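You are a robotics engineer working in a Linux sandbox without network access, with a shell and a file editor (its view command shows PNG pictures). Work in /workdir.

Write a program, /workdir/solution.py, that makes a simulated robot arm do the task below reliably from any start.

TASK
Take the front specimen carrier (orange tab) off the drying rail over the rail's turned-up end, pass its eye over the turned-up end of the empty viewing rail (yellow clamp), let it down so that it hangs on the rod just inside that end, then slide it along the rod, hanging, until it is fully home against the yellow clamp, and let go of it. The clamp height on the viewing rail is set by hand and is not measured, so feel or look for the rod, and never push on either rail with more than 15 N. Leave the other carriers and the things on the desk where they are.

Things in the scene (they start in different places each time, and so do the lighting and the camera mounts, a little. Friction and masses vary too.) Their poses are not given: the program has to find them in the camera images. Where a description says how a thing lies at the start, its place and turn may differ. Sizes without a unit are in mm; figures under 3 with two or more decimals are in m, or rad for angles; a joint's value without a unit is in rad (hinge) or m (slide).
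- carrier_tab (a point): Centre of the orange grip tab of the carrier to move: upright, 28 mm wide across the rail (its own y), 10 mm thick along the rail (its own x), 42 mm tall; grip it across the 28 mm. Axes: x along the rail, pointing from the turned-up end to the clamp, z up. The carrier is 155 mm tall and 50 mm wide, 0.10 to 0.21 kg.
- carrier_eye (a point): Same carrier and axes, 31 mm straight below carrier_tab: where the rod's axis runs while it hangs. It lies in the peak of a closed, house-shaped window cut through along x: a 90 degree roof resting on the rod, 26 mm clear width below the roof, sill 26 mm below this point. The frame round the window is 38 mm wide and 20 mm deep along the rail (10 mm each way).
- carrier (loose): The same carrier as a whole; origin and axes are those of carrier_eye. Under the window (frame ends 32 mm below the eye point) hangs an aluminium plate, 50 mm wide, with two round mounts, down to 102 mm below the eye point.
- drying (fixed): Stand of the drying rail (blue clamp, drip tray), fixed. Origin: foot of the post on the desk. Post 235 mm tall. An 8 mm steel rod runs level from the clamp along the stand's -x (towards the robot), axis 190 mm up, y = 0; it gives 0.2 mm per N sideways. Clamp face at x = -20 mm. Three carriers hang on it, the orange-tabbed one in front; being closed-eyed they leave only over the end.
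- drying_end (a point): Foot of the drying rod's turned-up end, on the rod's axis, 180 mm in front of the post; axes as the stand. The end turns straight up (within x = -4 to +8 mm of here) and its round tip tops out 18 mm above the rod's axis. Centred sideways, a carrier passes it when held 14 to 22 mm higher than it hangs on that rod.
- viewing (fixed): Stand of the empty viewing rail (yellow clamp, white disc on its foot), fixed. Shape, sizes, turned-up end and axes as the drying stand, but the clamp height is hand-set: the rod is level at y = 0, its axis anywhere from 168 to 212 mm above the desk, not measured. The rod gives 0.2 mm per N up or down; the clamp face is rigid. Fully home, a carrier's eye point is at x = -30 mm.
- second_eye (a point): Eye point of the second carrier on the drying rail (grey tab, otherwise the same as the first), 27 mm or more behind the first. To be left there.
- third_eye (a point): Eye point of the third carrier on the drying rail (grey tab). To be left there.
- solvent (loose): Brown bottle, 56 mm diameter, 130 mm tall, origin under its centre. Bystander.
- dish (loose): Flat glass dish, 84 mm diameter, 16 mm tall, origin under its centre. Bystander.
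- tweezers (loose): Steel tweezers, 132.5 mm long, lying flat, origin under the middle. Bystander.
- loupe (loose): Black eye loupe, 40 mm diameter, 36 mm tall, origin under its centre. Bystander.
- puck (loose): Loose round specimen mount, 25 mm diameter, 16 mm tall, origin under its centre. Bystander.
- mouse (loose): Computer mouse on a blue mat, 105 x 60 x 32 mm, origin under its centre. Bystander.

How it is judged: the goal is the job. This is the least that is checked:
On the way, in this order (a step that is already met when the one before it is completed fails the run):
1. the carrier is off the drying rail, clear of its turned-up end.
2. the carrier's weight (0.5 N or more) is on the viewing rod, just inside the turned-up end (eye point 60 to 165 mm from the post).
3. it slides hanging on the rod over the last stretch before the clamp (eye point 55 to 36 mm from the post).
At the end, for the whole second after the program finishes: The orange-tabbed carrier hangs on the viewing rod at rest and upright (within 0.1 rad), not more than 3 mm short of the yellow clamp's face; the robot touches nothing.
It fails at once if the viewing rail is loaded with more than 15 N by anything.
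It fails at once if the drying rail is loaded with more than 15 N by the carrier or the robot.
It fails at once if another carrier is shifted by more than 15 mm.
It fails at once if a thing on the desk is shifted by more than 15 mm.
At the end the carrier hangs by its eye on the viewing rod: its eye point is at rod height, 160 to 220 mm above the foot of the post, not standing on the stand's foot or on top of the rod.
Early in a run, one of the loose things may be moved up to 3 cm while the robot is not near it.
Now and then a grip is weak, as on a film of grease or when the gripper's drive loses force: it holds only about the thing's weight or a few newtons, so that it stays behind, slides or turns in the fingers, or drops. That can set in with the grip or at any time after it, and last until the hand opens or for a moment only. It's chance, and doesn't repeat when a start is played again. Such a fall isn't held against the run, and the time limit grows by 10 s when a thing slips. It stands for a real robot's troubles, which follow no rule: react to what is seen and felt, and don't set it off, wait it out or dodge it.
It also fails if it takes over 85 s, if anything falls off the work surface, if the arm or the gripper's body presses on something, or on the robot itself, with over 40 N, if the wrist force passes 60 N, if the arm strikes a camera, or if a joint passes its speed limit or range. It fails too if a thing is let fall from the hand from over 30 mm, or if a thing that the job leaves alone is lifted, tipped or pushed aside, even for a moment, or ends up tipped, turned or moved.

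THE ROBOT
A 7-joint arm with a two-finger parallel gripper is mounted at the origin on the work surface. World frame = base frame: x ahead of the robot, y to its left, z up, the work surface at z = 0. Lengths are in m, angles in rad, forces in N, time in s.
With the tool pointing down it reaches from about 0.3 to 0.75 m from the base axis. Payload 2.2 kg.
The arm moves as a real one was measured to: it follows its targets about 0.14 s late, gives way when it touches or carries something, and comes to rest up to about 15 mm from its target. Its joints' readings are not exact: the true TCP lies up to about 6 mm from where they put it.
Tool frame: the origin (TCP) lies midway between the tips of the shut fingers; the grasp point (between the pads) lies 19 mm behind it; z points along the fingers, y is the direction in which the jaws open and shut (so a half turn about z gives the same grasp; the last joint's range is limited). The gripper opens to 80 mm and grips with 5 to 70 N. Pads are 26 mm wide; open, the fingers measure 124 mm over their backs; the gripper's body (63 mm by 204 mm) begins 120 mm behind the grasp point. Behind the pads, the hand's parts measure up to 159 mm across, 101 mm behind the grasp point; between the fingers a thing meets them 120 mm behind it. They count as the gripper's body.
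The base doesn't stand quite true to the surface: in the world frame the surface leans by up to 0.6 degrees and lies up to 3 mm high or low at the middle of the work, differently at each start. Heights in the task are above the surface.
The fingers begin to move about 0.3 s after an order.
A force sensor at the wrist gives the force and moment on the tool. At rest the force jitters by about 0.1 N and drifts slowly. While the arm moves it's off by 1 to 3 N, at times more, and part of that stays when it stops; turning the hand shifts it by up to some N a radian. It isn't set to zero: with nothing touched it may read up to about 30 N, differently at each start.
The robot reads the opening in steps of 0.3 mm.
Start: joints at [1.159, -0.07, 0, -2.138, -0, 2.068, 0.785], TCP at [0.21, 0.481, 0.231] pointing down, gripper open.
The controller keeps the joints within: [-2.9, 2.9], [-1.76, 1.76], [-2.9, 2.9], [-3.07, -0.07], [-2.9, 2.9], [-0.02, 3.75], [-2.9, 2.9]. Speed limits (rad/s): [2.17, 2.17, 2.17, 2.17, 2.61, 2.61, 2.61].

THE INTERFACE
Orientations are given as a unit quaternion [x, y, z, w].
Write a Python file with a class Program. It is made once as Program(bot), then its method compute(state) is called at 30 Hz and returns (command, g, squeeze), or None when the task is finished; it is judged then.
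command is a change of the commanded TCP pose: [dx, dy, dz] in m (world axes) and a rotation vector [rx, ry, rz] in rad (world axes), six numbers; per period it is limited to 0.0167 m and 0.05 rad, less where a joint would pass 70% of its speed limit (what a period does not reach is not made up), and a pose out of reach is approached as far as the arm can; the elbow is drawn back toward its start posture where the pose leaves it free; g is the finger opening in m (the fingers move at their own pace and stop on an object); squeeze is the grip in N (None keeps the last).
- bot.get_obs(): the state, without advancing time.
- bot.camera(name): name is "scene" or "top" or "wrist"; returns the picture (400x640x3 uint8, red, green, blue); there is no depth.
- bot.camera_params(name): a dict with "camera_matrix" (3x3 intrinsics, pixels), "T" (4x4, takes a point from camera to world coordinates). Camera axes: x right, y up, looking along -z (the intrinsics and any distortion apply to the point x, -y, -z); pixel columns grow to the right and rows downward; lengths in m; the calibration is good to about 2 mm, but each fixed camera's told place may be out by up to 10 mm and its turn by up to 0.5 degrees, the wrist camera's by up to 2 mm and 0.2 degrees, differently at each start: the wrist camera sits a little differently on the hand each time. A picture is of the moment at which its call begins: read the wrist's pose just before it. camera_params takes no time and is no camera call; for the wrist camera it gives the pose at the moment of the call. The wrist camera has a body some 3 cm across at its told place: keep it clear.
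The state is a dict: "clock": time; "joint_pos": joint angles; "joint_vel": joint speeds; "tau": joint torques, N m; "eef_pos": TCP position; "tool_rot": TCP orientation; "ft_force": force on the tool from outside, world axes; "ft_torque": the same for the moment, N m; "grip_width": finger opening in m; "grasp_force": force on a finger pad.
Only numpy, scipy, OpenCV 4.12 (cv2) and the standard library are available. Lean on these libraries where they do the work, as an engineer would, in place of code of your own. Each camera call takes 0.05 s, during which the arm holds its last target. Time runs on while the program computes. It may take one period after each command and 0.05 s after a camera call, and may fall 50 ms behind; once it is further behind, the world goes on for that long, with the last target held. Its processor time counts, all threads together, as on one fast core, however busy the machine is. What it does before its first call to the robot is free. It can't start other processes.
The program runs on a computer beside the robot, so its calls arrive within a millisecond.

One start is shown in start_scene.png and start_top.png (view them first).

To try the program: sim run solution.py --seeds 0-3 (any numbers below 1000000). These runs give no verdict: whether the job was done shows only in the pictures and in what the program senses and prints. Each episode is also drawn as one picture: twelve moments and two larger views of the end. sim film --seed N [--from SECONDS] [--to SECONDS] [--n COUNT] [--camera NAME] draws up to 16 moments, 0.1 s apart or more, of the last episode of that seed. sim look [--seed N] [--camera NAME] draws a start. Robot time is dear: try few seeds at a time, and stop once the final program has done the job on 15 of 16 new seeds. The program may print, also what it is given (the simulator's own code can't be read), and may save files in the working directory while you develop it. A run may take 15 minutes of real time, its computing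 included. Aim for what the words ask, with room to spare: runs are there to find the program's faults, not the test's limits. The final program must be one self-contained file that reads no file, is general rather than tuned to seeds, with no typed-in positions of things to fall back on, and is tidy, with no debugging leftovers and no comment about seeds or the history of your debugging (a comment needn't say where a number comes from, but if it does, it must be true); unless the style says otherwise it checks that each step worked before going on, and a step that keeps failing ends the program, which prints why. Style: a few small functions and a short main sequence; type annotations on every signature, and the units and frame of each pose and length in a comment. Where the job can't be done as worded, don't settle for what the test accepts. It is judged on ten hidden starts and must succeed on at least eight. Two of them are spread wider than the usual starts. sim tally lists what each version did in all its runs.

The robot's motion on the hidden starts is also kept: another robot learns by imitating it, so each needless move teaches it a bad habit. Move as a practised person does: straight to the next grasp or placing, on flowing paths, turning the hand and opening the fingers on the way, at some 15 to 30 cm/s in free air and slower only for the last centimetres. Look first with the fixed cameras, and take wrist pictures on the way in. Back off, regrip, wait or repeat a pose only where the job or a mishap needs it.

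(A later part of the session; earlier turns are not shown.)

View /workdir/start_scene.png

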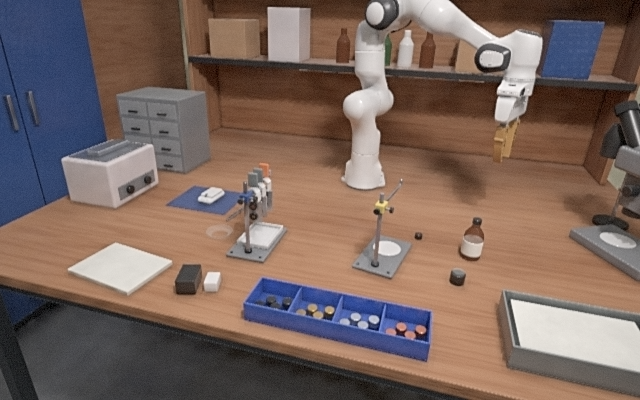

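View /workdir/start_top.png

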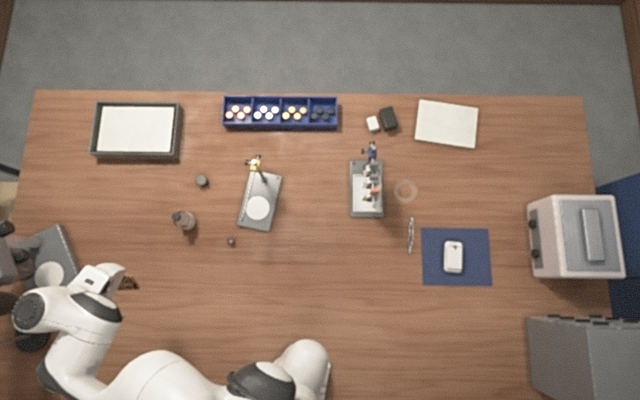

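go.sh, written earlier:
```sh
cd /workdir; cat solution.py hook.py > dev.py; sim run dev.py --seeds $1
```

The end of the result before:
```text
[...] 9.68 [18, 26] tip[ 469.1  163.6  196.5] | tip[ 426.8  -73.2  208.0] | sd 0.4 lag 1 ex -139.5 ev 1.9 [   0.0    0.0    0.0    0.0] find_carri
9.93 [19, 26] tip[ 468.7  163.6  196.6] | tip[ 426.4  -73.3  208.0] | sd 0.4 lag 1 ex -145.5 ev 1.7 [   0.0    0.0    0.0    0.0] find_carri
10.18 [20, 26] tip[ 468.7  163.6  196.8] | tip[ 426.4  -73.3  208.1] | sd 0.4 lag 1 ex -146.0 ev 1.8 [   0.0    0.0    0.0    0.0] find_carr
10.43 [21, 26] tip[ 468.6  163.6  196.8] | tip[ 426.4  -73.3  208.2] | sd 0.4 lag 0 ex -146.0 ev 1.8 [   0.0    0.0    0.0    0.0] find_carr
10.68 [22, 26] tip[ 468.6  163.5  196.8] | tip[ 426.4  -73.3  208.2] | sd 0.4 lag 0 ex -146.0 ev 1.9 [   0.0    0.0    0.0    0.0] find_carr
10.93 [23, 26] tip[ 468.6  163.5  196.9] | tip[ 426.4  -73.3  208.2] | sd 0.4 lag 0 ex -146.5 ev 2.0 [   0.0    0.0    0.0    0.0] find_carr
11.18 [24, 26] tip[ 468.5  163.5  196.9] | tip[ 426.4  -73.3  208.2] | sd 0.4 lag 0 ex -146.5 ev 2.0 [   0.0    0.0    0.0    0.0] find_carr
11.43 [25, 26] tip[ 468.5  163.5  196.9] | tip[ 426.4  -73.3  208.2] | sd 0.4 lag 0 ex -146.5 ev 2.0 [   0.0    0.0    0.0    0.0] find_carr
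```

```bash
cd /workdir; sim run solution.py --seeds 100-107
```

```text
seed 100: ran (14.5 s, 0.13 s of it while the program computed)
  peaks (forces smoothed over 0.04 s; joint_speed as a share of its limit): {'wrist_N': 5.79, 'joint_speed': 0.28}
  printed:
    The carrier hangs against the yellow clamp.
seed 101: ran (14.52 s, 0.12 s of it while the program computed)
  peaks (forces smoothed over 0.04 s; joint_speed as a share of its limit): {'wrist_N': 5.74, 'joint_speed': 0.32}
  printed:
    The carrier hangs against the yellow clamp.
seed 102: ran (14.19 s, 0.14 s of it while the program computed)
  peaks (forces smoothed over 0.04 s; joint_speed as a share of its limit): {'wrist_N': 5.69, 'joint_speed': 0.27}
  printed:
    The carrier hangs against the yellow clamp.
seed 103: ran (14.42 s, 0.12 s of it while the program computed)
  peaks (forces smoothed over 0.04 s; joint_speed as a share of its limit): {'wrist_N': 6.11, 'joint_speed': 0.27}
  printed:
    The carrier hangs against the yellow clamp.
seed 104: ran (13.41 s, 0.11 s of it while the program computed)
  peaks (forces smoothed over 0.04 s; joint_speed as a share of its limit): {'wrist_N': 6.32, 'joint_speed': 0.24}
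  printed:
    The carrier hangs against the yellow clamp.
seed 105: ran (14.22 s, 0.11 s of it while the program computed)
  peaks (forces smoothed over 0.04 s; joint_speed as a share of its limit): {'wrist_N': 5.65, 'joint_speed': 0.2}
  printed:
    The carrier hangs against the yellow clamp.
seed 106: ran (14.75 s, 0.13 s of it while the program computed)
  peaks (forces smoothed over 0.04 s; joint_speed as a share of its limit): {'wrist_N': 4.89, 'joint_speed': 0.27}
  printed:
    The carrier hangs against the yellow clamp.
seed 107: ran (18.43 s, 0.12 s of it while the program computed)
  peaks (forces smoothed over 0.04 s; joint_speed as a share of its limit): {'wrist_N': 5.29, 'joint_speed': 0.22}
  printed:
    The grip was weak or the carrier was held back; gripping again.
    The carrier hangs against the yellow clamp.
seed 100 drawn, picture: /workdir/pics/film_82_100.png
seed 101 drawn, picture: /workdir/pics/film_82_101.png
seed 102 drawn, picture: /workdir/pics/film_82_102.png
seed 103 drawn, picture: /workdir/pics/film_82_103.png
seed 104 drawn, picture: /workdir/pics/film_82_104.png
seed 105 drawn, picture: /workdir/pics/film_82_105.png
seed 106 drawn, picture: /workdir/pics/film_82_106.png
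seed 107 drawn, picture: /workdir/pics/film_82_107.png
8 run
```

```bash
cd /workdir; sim run solution.py --seeds 108-115
```

View /workdir/pics/film_82_107.png

```text
seed 108: ran (14.48 s, 0.12 s of it while the program computed)
  peaks (forces smoothed over 0.04 s; joint_speed as a share of its limit): {'wrist_N': 6.03, 'joint_speed': 0.25}
  printed:
    The carrier hangs against the yellow clamp.
seed 109: ran (14.97 s, 0.13 s of it while the program computed)
  peaks (forces smoothed over 0.04 s; joint_speed as a share of its limit): {'wrist_N': 5.19, 'joint_speed': 0.28}
  printed:
    The carrier hangs against the yellow clamp.
seed 110: ran (13.79 s, 0.14 s of it while the program computed)
  peaks (forces smoothed over 0.04 s; joint_speed as a share of its limit): {'wrist_N': 4.87, 'joint_speed': 0.26}
  printed:
    The carrier hangs against the yellow clamp.
seed 111: ran (13.99 s, 0.12 s of it while the program computed)
  peaks (forces smoothed over 0.04 s; joint_speed as a share of its limit): {'wrist_N': 4.91, 'joint_speed': 0.22}
  printed:
    The carrier hangs against the yellow clamp.
seed 112: ran (13.94 s, 0.11 s of it while the program computed)
  peaks (forces smoothed over 0.04 s; joint_speed as a share of its limit): {'wrist_N': 5.58, 'joint_speed': 0.32}
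  printed:
    The carrier hangs against the yellow clamp.
seed 113: ran (13.27 s, 0.12 s of it while the program computed)
  peaks (forces smoothed over 0.04 s; joint_speed as a share of its limit): {'wrist_N': 5.57, 'joint_speed': 0.22}
  printed:
    The carrier hangs against the yellow clamp.
seed 114: ran (19.6 s, 0.12 s of it while the program computed)
  peaks (forces smoothed over 0.04 s; joint_speed as a share of its limit): {'wrist_N': 6.36, 'joint_speed': 0.3}
  printed:
    The grip was weak or the carrier was held back; gripping again.
    The carrier hangs against the yellow clamp.
seed 115: ran (15.72 s, 0.13 s of it while the program computed)
  peaks (forces smoothed over 0.04 s; joint_speed as a share of its limit): {'wrist_N': 5.0, 'joint_speed': 0.35}
  printed:
    The carrier hangs against the yellow clamp.
seed 108 drawn, picture: /workdir/pics/film_90_108.png
seed 109 drawn, picture: /workdir/pics/film_90_109.png
seed 110 drawn, picture: /workdir/pics/film_90_110.png
seed 111 drawn, picture: /workdir/pics/film_90_111.png
seed 112 drawn, picture: /workdir/pics/film_90_112.png
seed 113 drawn, picture: /workdir/pics/film_90_113.png
seed 114 drawn, picture: /workdir/pics/film_90_114.png
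seed 115 drawn, picture: /workdir/pics/film_90_115.png
8 run
```

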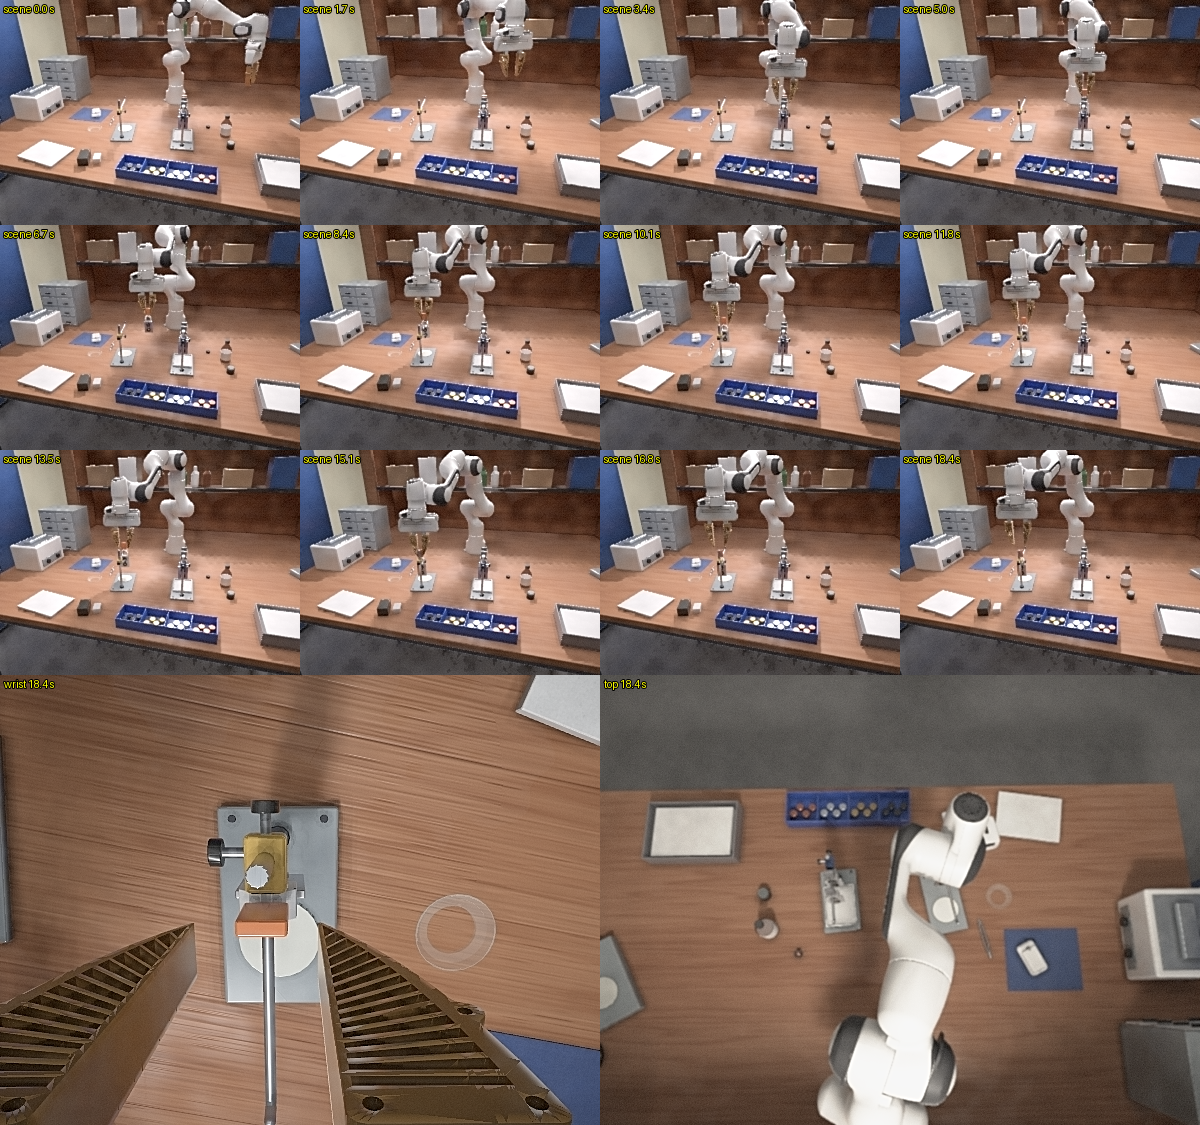

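```bash
cd /workdir; python3 - <<'E'
import cv2,glob,numpy as np
F=sorted(glob.glob('pics/film_82_1*.png')+glob.glob('pics/film_90_1*.png'));r=[]
for f in F:
    o=cv2.resize(cv2.imread(f)[770:1010,170:370],None,fx=1.5,fy=1.5);cv2.putText(o,f[-7:-4],(5,25),0,.8,(255,255,255),2);r.append(o)
r+=[0*r[0]]*2
cv2.imwrite('a.png',np.vstack([np.hstack(r[i:i+6]) for i in (0,6,12)]))
E
sh go.sh 107; sh go.sh 114
```

View /workdir/a.png

View /workdir/pics/film_90_114.png

```text
seed 107: ran (16.38 s, 0.12 s of it while the program computed)
  peaks (forces smoothed over 0.04 s; joint_speed as a share of its limit): {'wrist_N': 5.79, 'joint_speed': 0.22}
  printed:
    The grip was weak or the carrier was held back; gripping again.
    The carrier hangs against the yellow clamp.
    LOG 63796 lag 0 held [  1.5  -0.5 -14.  -21.5] home [-29.2   0.9   1. ] slip 6.8 eye_x -30.5
    exit y 1.2..1.9 z 18.4..19.0 F 0.7 fz>-0.7 | thread y -0.8..-0.1 z 18.0..18.7 F 1.0 fz>0.2 | slide y 0.3..0.8 z -0.4..0.8 F 5.2 fz>1.9
seed 107 drawn, picture: /workdir/pics/film_91_107.png
1 run
seed 114: ran (14.47 s, 0.11 s of it while the program computed)
  peaks (forces smoothed over 0.04 s; joint_speed as a share of its limit): {'wrist_N': 6.16, 'joint_speed': 0.3}
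  printed:
    The carrier hangs against the yellow clamp.
    LOG 75208 lag 1 held [  0.5  -0.7 -14.2   9.5] home [-29.7  -0.4   0.4] slip None eye_x -29.5
    exit y -0.3..0.3 z 17.6..19.2 F 0.7 fz>0.0 | thread y 0.2..1.1 z 17.9..18.7 F 0.7 fz>-0.5 | slide y -0.4..-0.2 z -1.5..0.2 F 5.3 fz>2.2
seed 114 drawn, picture: /workdir/pics/film_92_114.png
1 run
```

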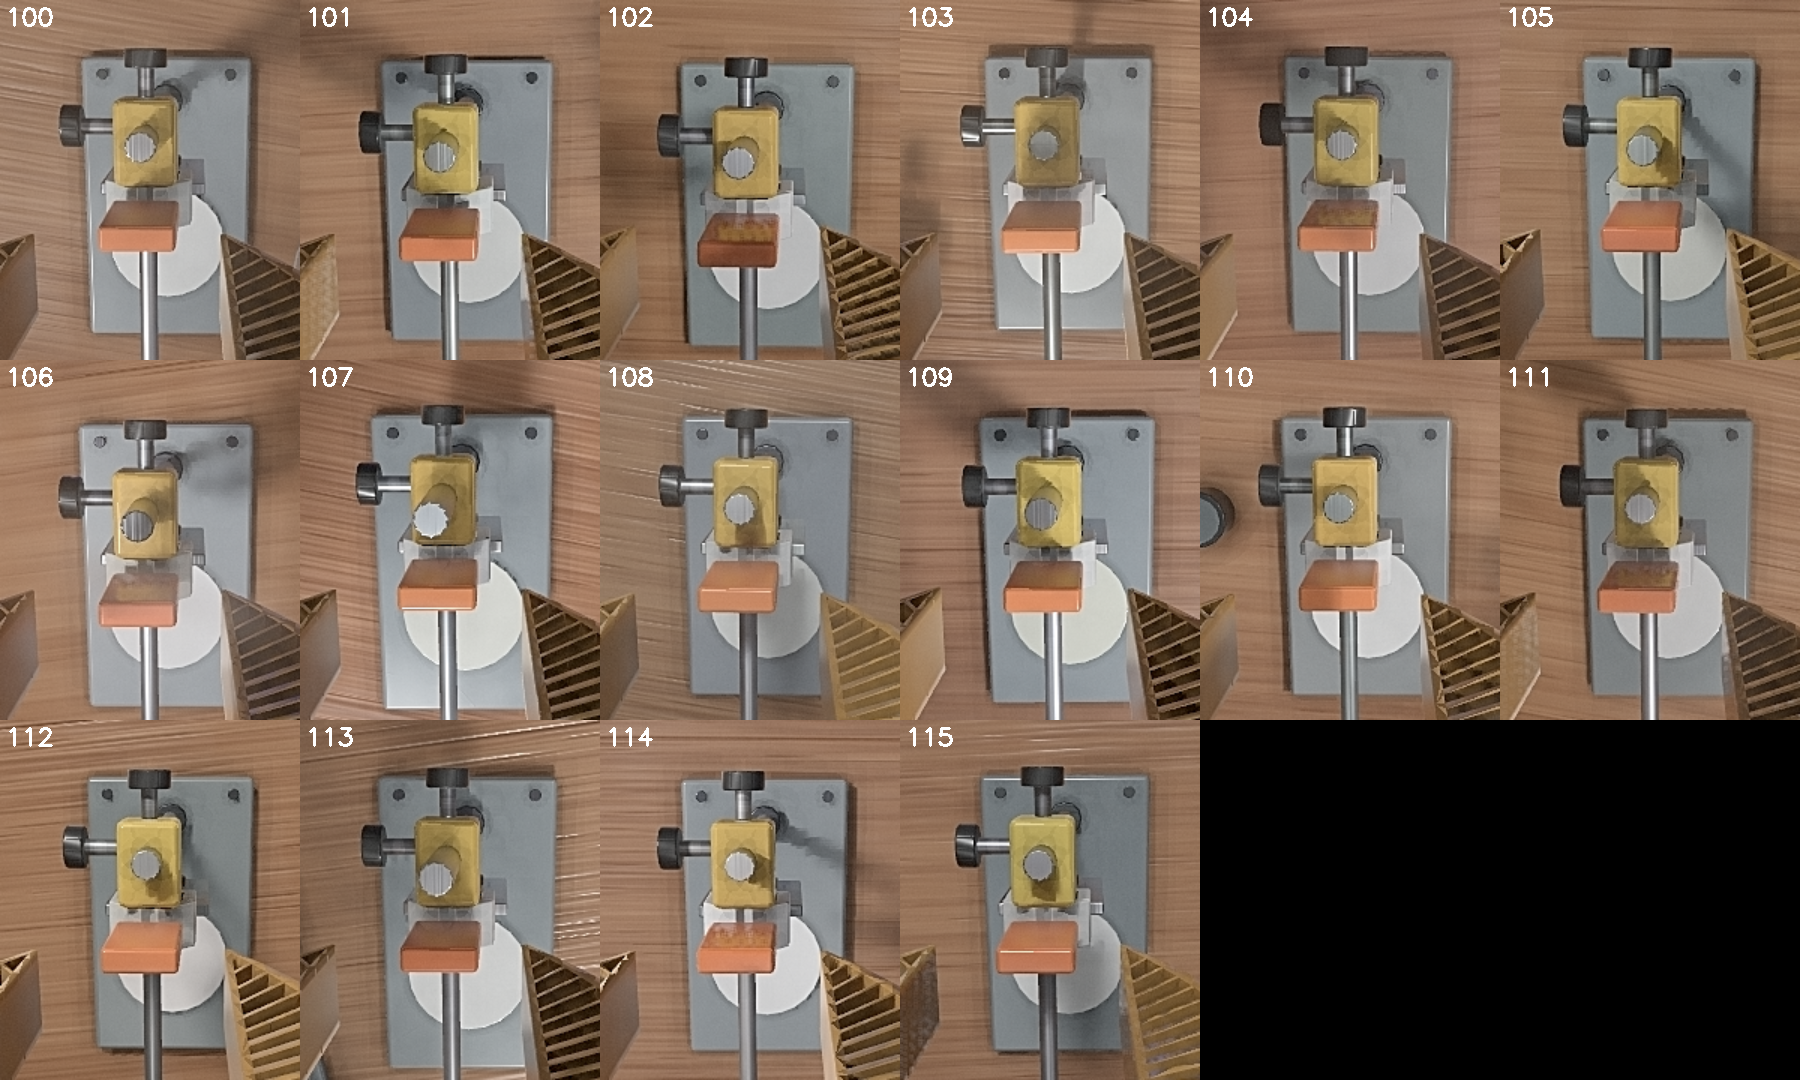

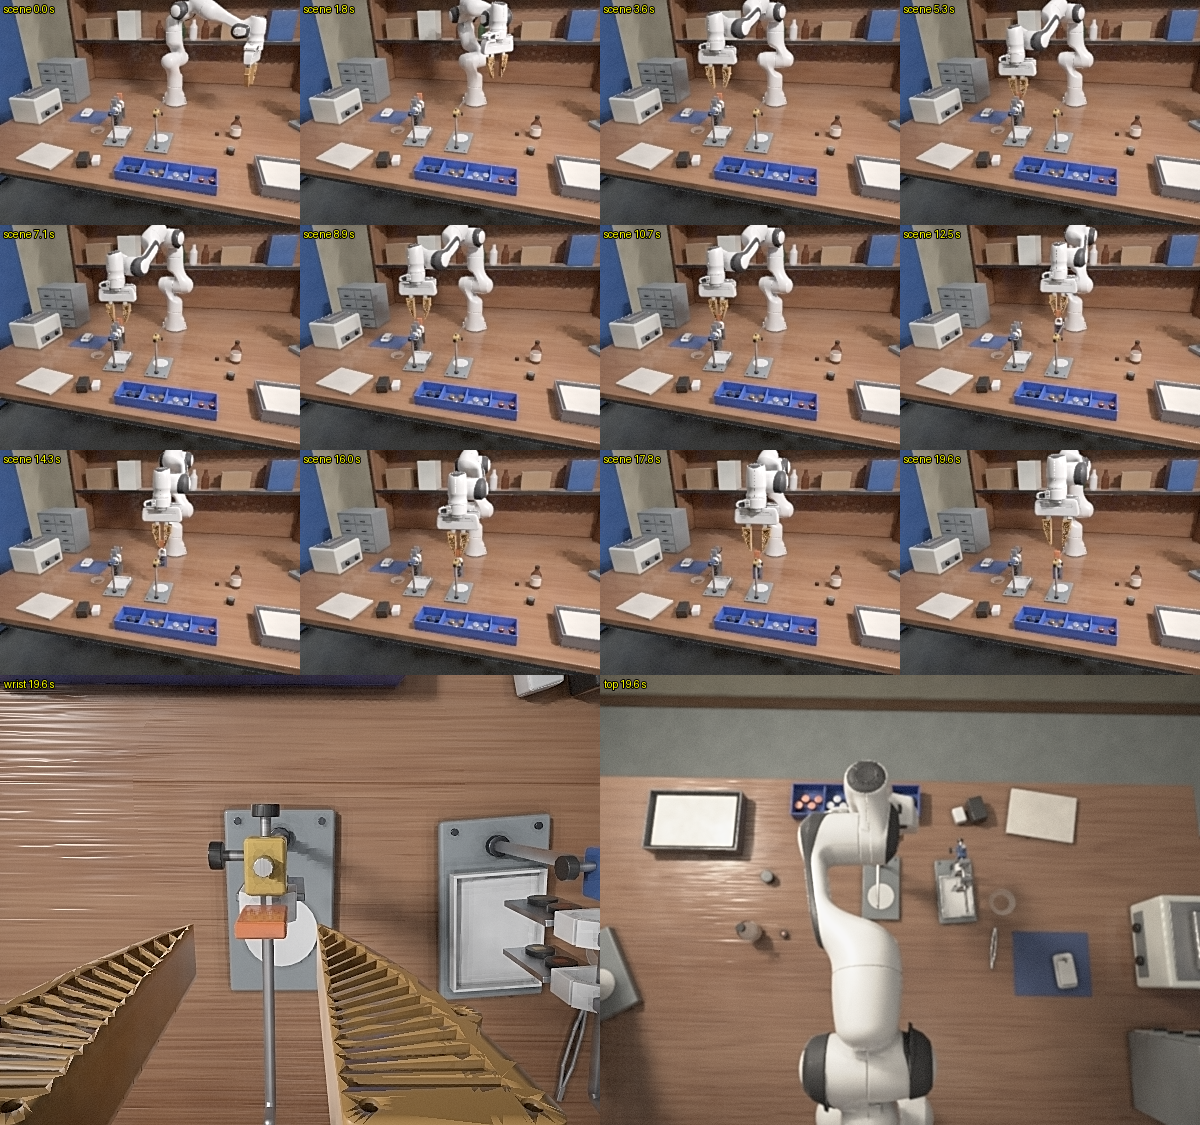

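```bash
cd /workdir; python3 show.py 63796 l 6.4 7.4 1 | cut -c1-130; python3 show.py 63796 p 4 12 | cut -c75-170; sim tally | tail -30
```

```text
 6.40 [-199.5  192.4   17.1] e [   0.2    1.1    0.1] push [ -14.8  -37.7    8.8] F [  -0.7   -0.1   -0.3] 25.6 40 carry_over trav
 6.43 [-201.6  186.4   16.9] e [   0.4    0.1    0.4] push [ -13.8  -39.0    9.6] F [  -0.3    0.3   -0.2] 25.6 40 carry_over trav
 6.47 [-203.9  180.2   16.5] e [   0.9   -0.5    0.8] push [ -11.9  -39.3   10.8] F [  -0.1    0.5   -0.2] 25.6 40 carry_over trav
 6.55 [-209.7  164.2   36.8] e [   3.1    0.1    1.6] push [  -6.3  -37.1    2.4] F [  -0.1    0.2   -0.5] 25.6 40 carry_over trav
 6.58 [-211.9  158.3   36.8] e [   3.8    0.3    0.9] push [  -4.8  -37.7   -1.0] F [  -0.0   -0.0   -0.6] 25.6 40 carry_over trav
 6.62 [-213.8  152.7   36.8] e [   4.2   -0.8   -0.5] push [  -4.7  -42.3   -5.1] F [  -0.1   -0.2   -0.6] 25.6 40 carry_over trav
 6.65 [-215.5  147.1   36.5] e [   4.1   -2.1   -2.0] push [  -5.1  -44.9   -7.5] F [   0.1    0.0   -0.6] 25.6 40 carry_over trav
 6.68 [-216.9  141.1   35.9] e [   3.3   -2.6   -2.8] push [  -7.3  -44.6   -7.1] F [   0.3    0.6   -0.4] 25.6 40 carry_over trav
 6.72 [-218.2  134.7   34.8] e [   2.8   -2.8   -3.1] push [  -6.9  -44.4   -6.5] F [   0.4    0.9   -0.4] 25.6 40 carry_over trav
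 6.80 [-223.0  118.1   30.8] e [   3.9   -2.0   -2.5] push [  -1.8  -42.4   -2.8] F [   0.4    0.7   -0.3] 26.1 16 carry_over trav
 6.83 [-225.2  112.1   28.9] e [   4.4   -1.7   -1.7] push [   0.3  -43.1    0.7] F [  -0.0    0.3   -0.3] 24.4 40 carry_over trav
 6.87 [-227.2  106.6   27.1] e [   4.3   -2.3   -1.0] push [   0.2  -46.7    2.5] F [  -0.1    0.0   -0.5] 24.1 40 carry_over trav
 6.90 [-228.9  101.0   25.7] e [   4.0   -2.9   -0.6] push [   0.4  -48.2    3.1] F [  -0.2   -0.2   -0.7] 24.1 40 carry_over trav
 6.93 [-230.3   94.9   24.8] e [   3.8   -3.2   -0.5] push [   0.9  -48.9    3.0] F [  -0.3    0.0   -1.3] 24.1 40 carry_over trav
 6.97 [-231.4   88.4   24.3] e [   3.6   -3.4   -0.6] push [   1.6  -48.7    2.6] F [  -0.2    0.2   -1.7] 24.1 40 carry_over trav
 7.05 [-233.7   70.4   20.1] e [   4.1   -2.6   -1.3] push [   4.5  -44.6    5.8] F [  -0.3    0.0   -1.6] 24.1 40 carry_over trav
 7.08 [-234.6   63.6   19.9] e [   4.4   -2.0   -1.3] push [   6.4  -41.8    5.1] F [  -0.3   -0.0   -1.4] 24.1 40 carry_over trav
 7.12 [-235.5   57.1   19.9] e [   4.5   -2.0   -1.1] push [   7.2  -41.6    5.5] F [  -0.3    0.2   -1.1] 24.1 40 carry_over trav
 7.15 [-236.2   50.6   20.0] e [   4.5   -2.0   -1.1] push [   8.6  -40.0    4.9] F [  -0.1    0.5   -0.9] 24.1 40 carry_over trav
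 7.18 [-236.7   44.2   20.4] e [   4.5   -1.8   -1.1] push [  10.2  -37.7    4.0] F [  -0.2    0.5   -1.0] 24.1 40 carry_over trav
 7.22 [-236.9   37.9   20.8] e [   4.5   -1.6   -1.3] push [  12.0  -35.2    2.9] F [  -0.3    0.6   -0.9] 24.1 40 carry_over trav
 7.30 [-236.1   23.7   20.9] e [   4.5   -0.7   -2.0] push [  17.7  -28.3    1.0] F [  -0.4    0.2   -0.8] 24.1 40 carry_over trav
 7.33 [-235.5   19.0   20.9] e [   4.5   -0.3   -2.1] push [  21.1  -23.7    1.2] F [  -0.6   -0.4   -0.5] 24.1 40 carry_over trav
 7.37 [-234.4   15.0   20.8] e [   4.6   -0.4   -1.9] push [  23.6  -21.2    1.6] F [  -0.8   -0.4   -0.4] 24.1 40 carry_over trav
 7.40 [-232.7   11.6   20.6] e [   4.6   -0.6   -1.8] push [  25.1  -18.3    1.7] F [  -1.0   -0.7   -0.5] 24.1 40 carry_over trav
cpu max [0.026, 0.026, 0.026, 0.027, 0.027]
2.0 lag 0 ex -129.5 ev 4.8 [   0.3   -0.3  -14.8   12.8] take_off travel
2.0 lag 0 ex -129.5 ev 4.8 [   0.3   -0.3  -14.8   12.8] take_off travel
2.0 lag 0 ex -129.5 ev 4.8 [   0.3   -0.3  -14.8   12.8] take_off travel
2.0 lag 0 ex -129.5 ev 4.8 [   0.3   -0.3  -14.8   12.8] take_off travel
2.0 lag 0 ex -129.5 ev 4.8 [   0.3   -0.3  -14.8   12.8] take_off travel
2.0 lag 0 ex -129.5 ev 4.8 [   0.3   -0.3  -14.8   12.8] take_off travel
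2.0 lag 0 ex -129.5 ev 4.8 [   0.3   -0.3  -14.8   12.8] carry_over travel
2.0 lag -0 ex -129.5 ev 4.8 [   0.3   -0.3  -14.8   12.8] carry_over travel
2.0 lag -0 ex -129.5 ev 4.8 [   0.3   -0.3  -14.8   12.8] carry_over travel
2.0 lag -0 ex -129.5 ev 4.8 [   0.3   -0.3  -14.8   12.8] carry_over travel
.2 lag -0 ex -129.5 ev 4.8 [   0.3   -0.3  -14.8   12.8] carry_over travel
.1 lag -0 ex -129.5 ev 4.8 [   0.3   -0.3  -14.8   12.8] carry_over travel
.0 lag -0 ex -129.5 ev 4.8 [   0.3   -0.3  -18.3   12.8] carry_over travel
.8 lag -0 ex -129.5 ev 4.8 [   0.3   -0.3  -18.3   12.8] carry_over travel
.7 lag 0 ex -129.5 ev 4.8 [   0.3   -0.3  -18.3   12.8] carry_over travel
.7 lag -0 ex -129.5 ev 4.8 [   0.3   -0.3  -18.3   12.8] thread travel
.6 lag 0 ex -129.5 ev 4.8 [   0.3   -0.3  -18.3   12.8] thread travel
.6 lag 0 ex -129.5 ev 4.8 [   0.3   -0.3  -18.3   12.8] thread travel
.6 lag 0 ex -129.5 ev 4.8 [   0.3   -0.3  -18.3   12.8] thread travel
.6 lag 0 ex -129.5 ev 4.8 [   0.3   -0.3  -18.3   12.8] let_down travel
.6 lag 0 ex -129.5 ev 4.8 [   0.3   -0.3  -18.3   12.8] let_down travel
.6 lag 0 ex -129.5 ev 4.8 [   0.3   -0.3  -18.3   12.8] let_down travel
.6 lag 0 ex -129.5 ev 4.8 [   0.0    0.0    0.0    0.0] let_go hold
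.6 lag 0 ex -129.5 ev 4.8 [   0.0    0.0    0.0    0.0] let_go hold
0.6 lag 0 ex -145.0 ev 1.4 [   0.0    0.0    0.0    0.0] find_carrier hold
0.5 lag 0 ex -145.0 ev 2.5 [   0.0    0.0    0.0    0.0] find_carrier hold
0.5 lag 0 ex -145.0 ev 3.3 [   0.0    0.0    0.0    0.0] find_carrier hold
0.5 lag 0 ex -145.0 ev 3.9 [   0.0    0.0    0.0    0.0] grip travel
0.5 lag -0 ex -145.0 ev 4.1 [   0.0    0.0    0.0    0.0] grip hold
0.5 lag -0 ex -145.0 ev 4.3 [   0.0    0.0    0.0    0.0] grip hold
0.5 lag -0 ex -145.0 ev 4.3 [   0.0    0.0    0.0    0.0] grip hold
0.5 lag -0 ex -145.0 ev 4.3 [   1.5   -0.5  -14.0  -21.5] slide_home travel
0.5 lag -0 ex -145.0 ev 4.3 [   1.5   -0.5  -14.0  -21.5] slide_home travel
versions 1-14: 62 runs
version 15, dev_low.py: 1 runs, on seeds 41; peak wrist force 11 N, highest fall 0 mm, largest shift of a thing to be left alone 0 mm
version 16, dev_tip.py: 1 runs, on seeds 42; peak wrist force 7 N, highest fall 3 mm, largest shift of a thing to be left alone 0 mm
version 17, dev_grease.py: 1 runs, on seeds 45; peak wrist force 6 N, highest fall 0 mm, largest shift of a thing to be left alone 0 mm
version 18, dev_low.py: 1 runs, on seeds 41; peak wrist force 6 N, highest fall 0 mm, largest shift of a thing to be left alone 0 mm
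version 19, dev_low.py: 2 runs, on seeds 41,46; peak wrist force 6 N, highest fall 0 mm, largest shift of a thing to be left alone 0 mm
version 20, dev_high.py: 1 runs, on seeds 47; peak wrist force 8 N, highest fall 0 mm, largest shift of a thing to be left alone 0 mm
version 21, dev.py: 2 runs, on seeds 28,47; peak wrist force 9 N, highest fall 0 mm, largest shift of a thing to be left alone 0 mm
version 22, dev.py: 1 runs, on seeds 47; peak wrist force 5 N, highest fall 0 mm, largest shift of a thing to be left alone 0 mm
version 23, dev_high.py: 1 runs, on seeds 48; peak wrist force 7 N, highest fall 0 mm, largest shift of a thing to be left alone 0 mm
version 24, dev_tip.py: 1 runs, on seeds 42; peak wrist force 2 N, highest fall 60 mm, largest shift of a thing to be left alone 0 mm
version 25, solution.py as it stands: 16 runs, on seeds 100-115; peak wrist force 6 N, highest fall 0 mm, largest shift of a thing to be left alone 0 mm
version 26, dev.py: 2 runs, on seeds 107,114; peak wrist force 6 N, highest fall 0 mm, largest shift of a thing to be left alone 0 mm
```

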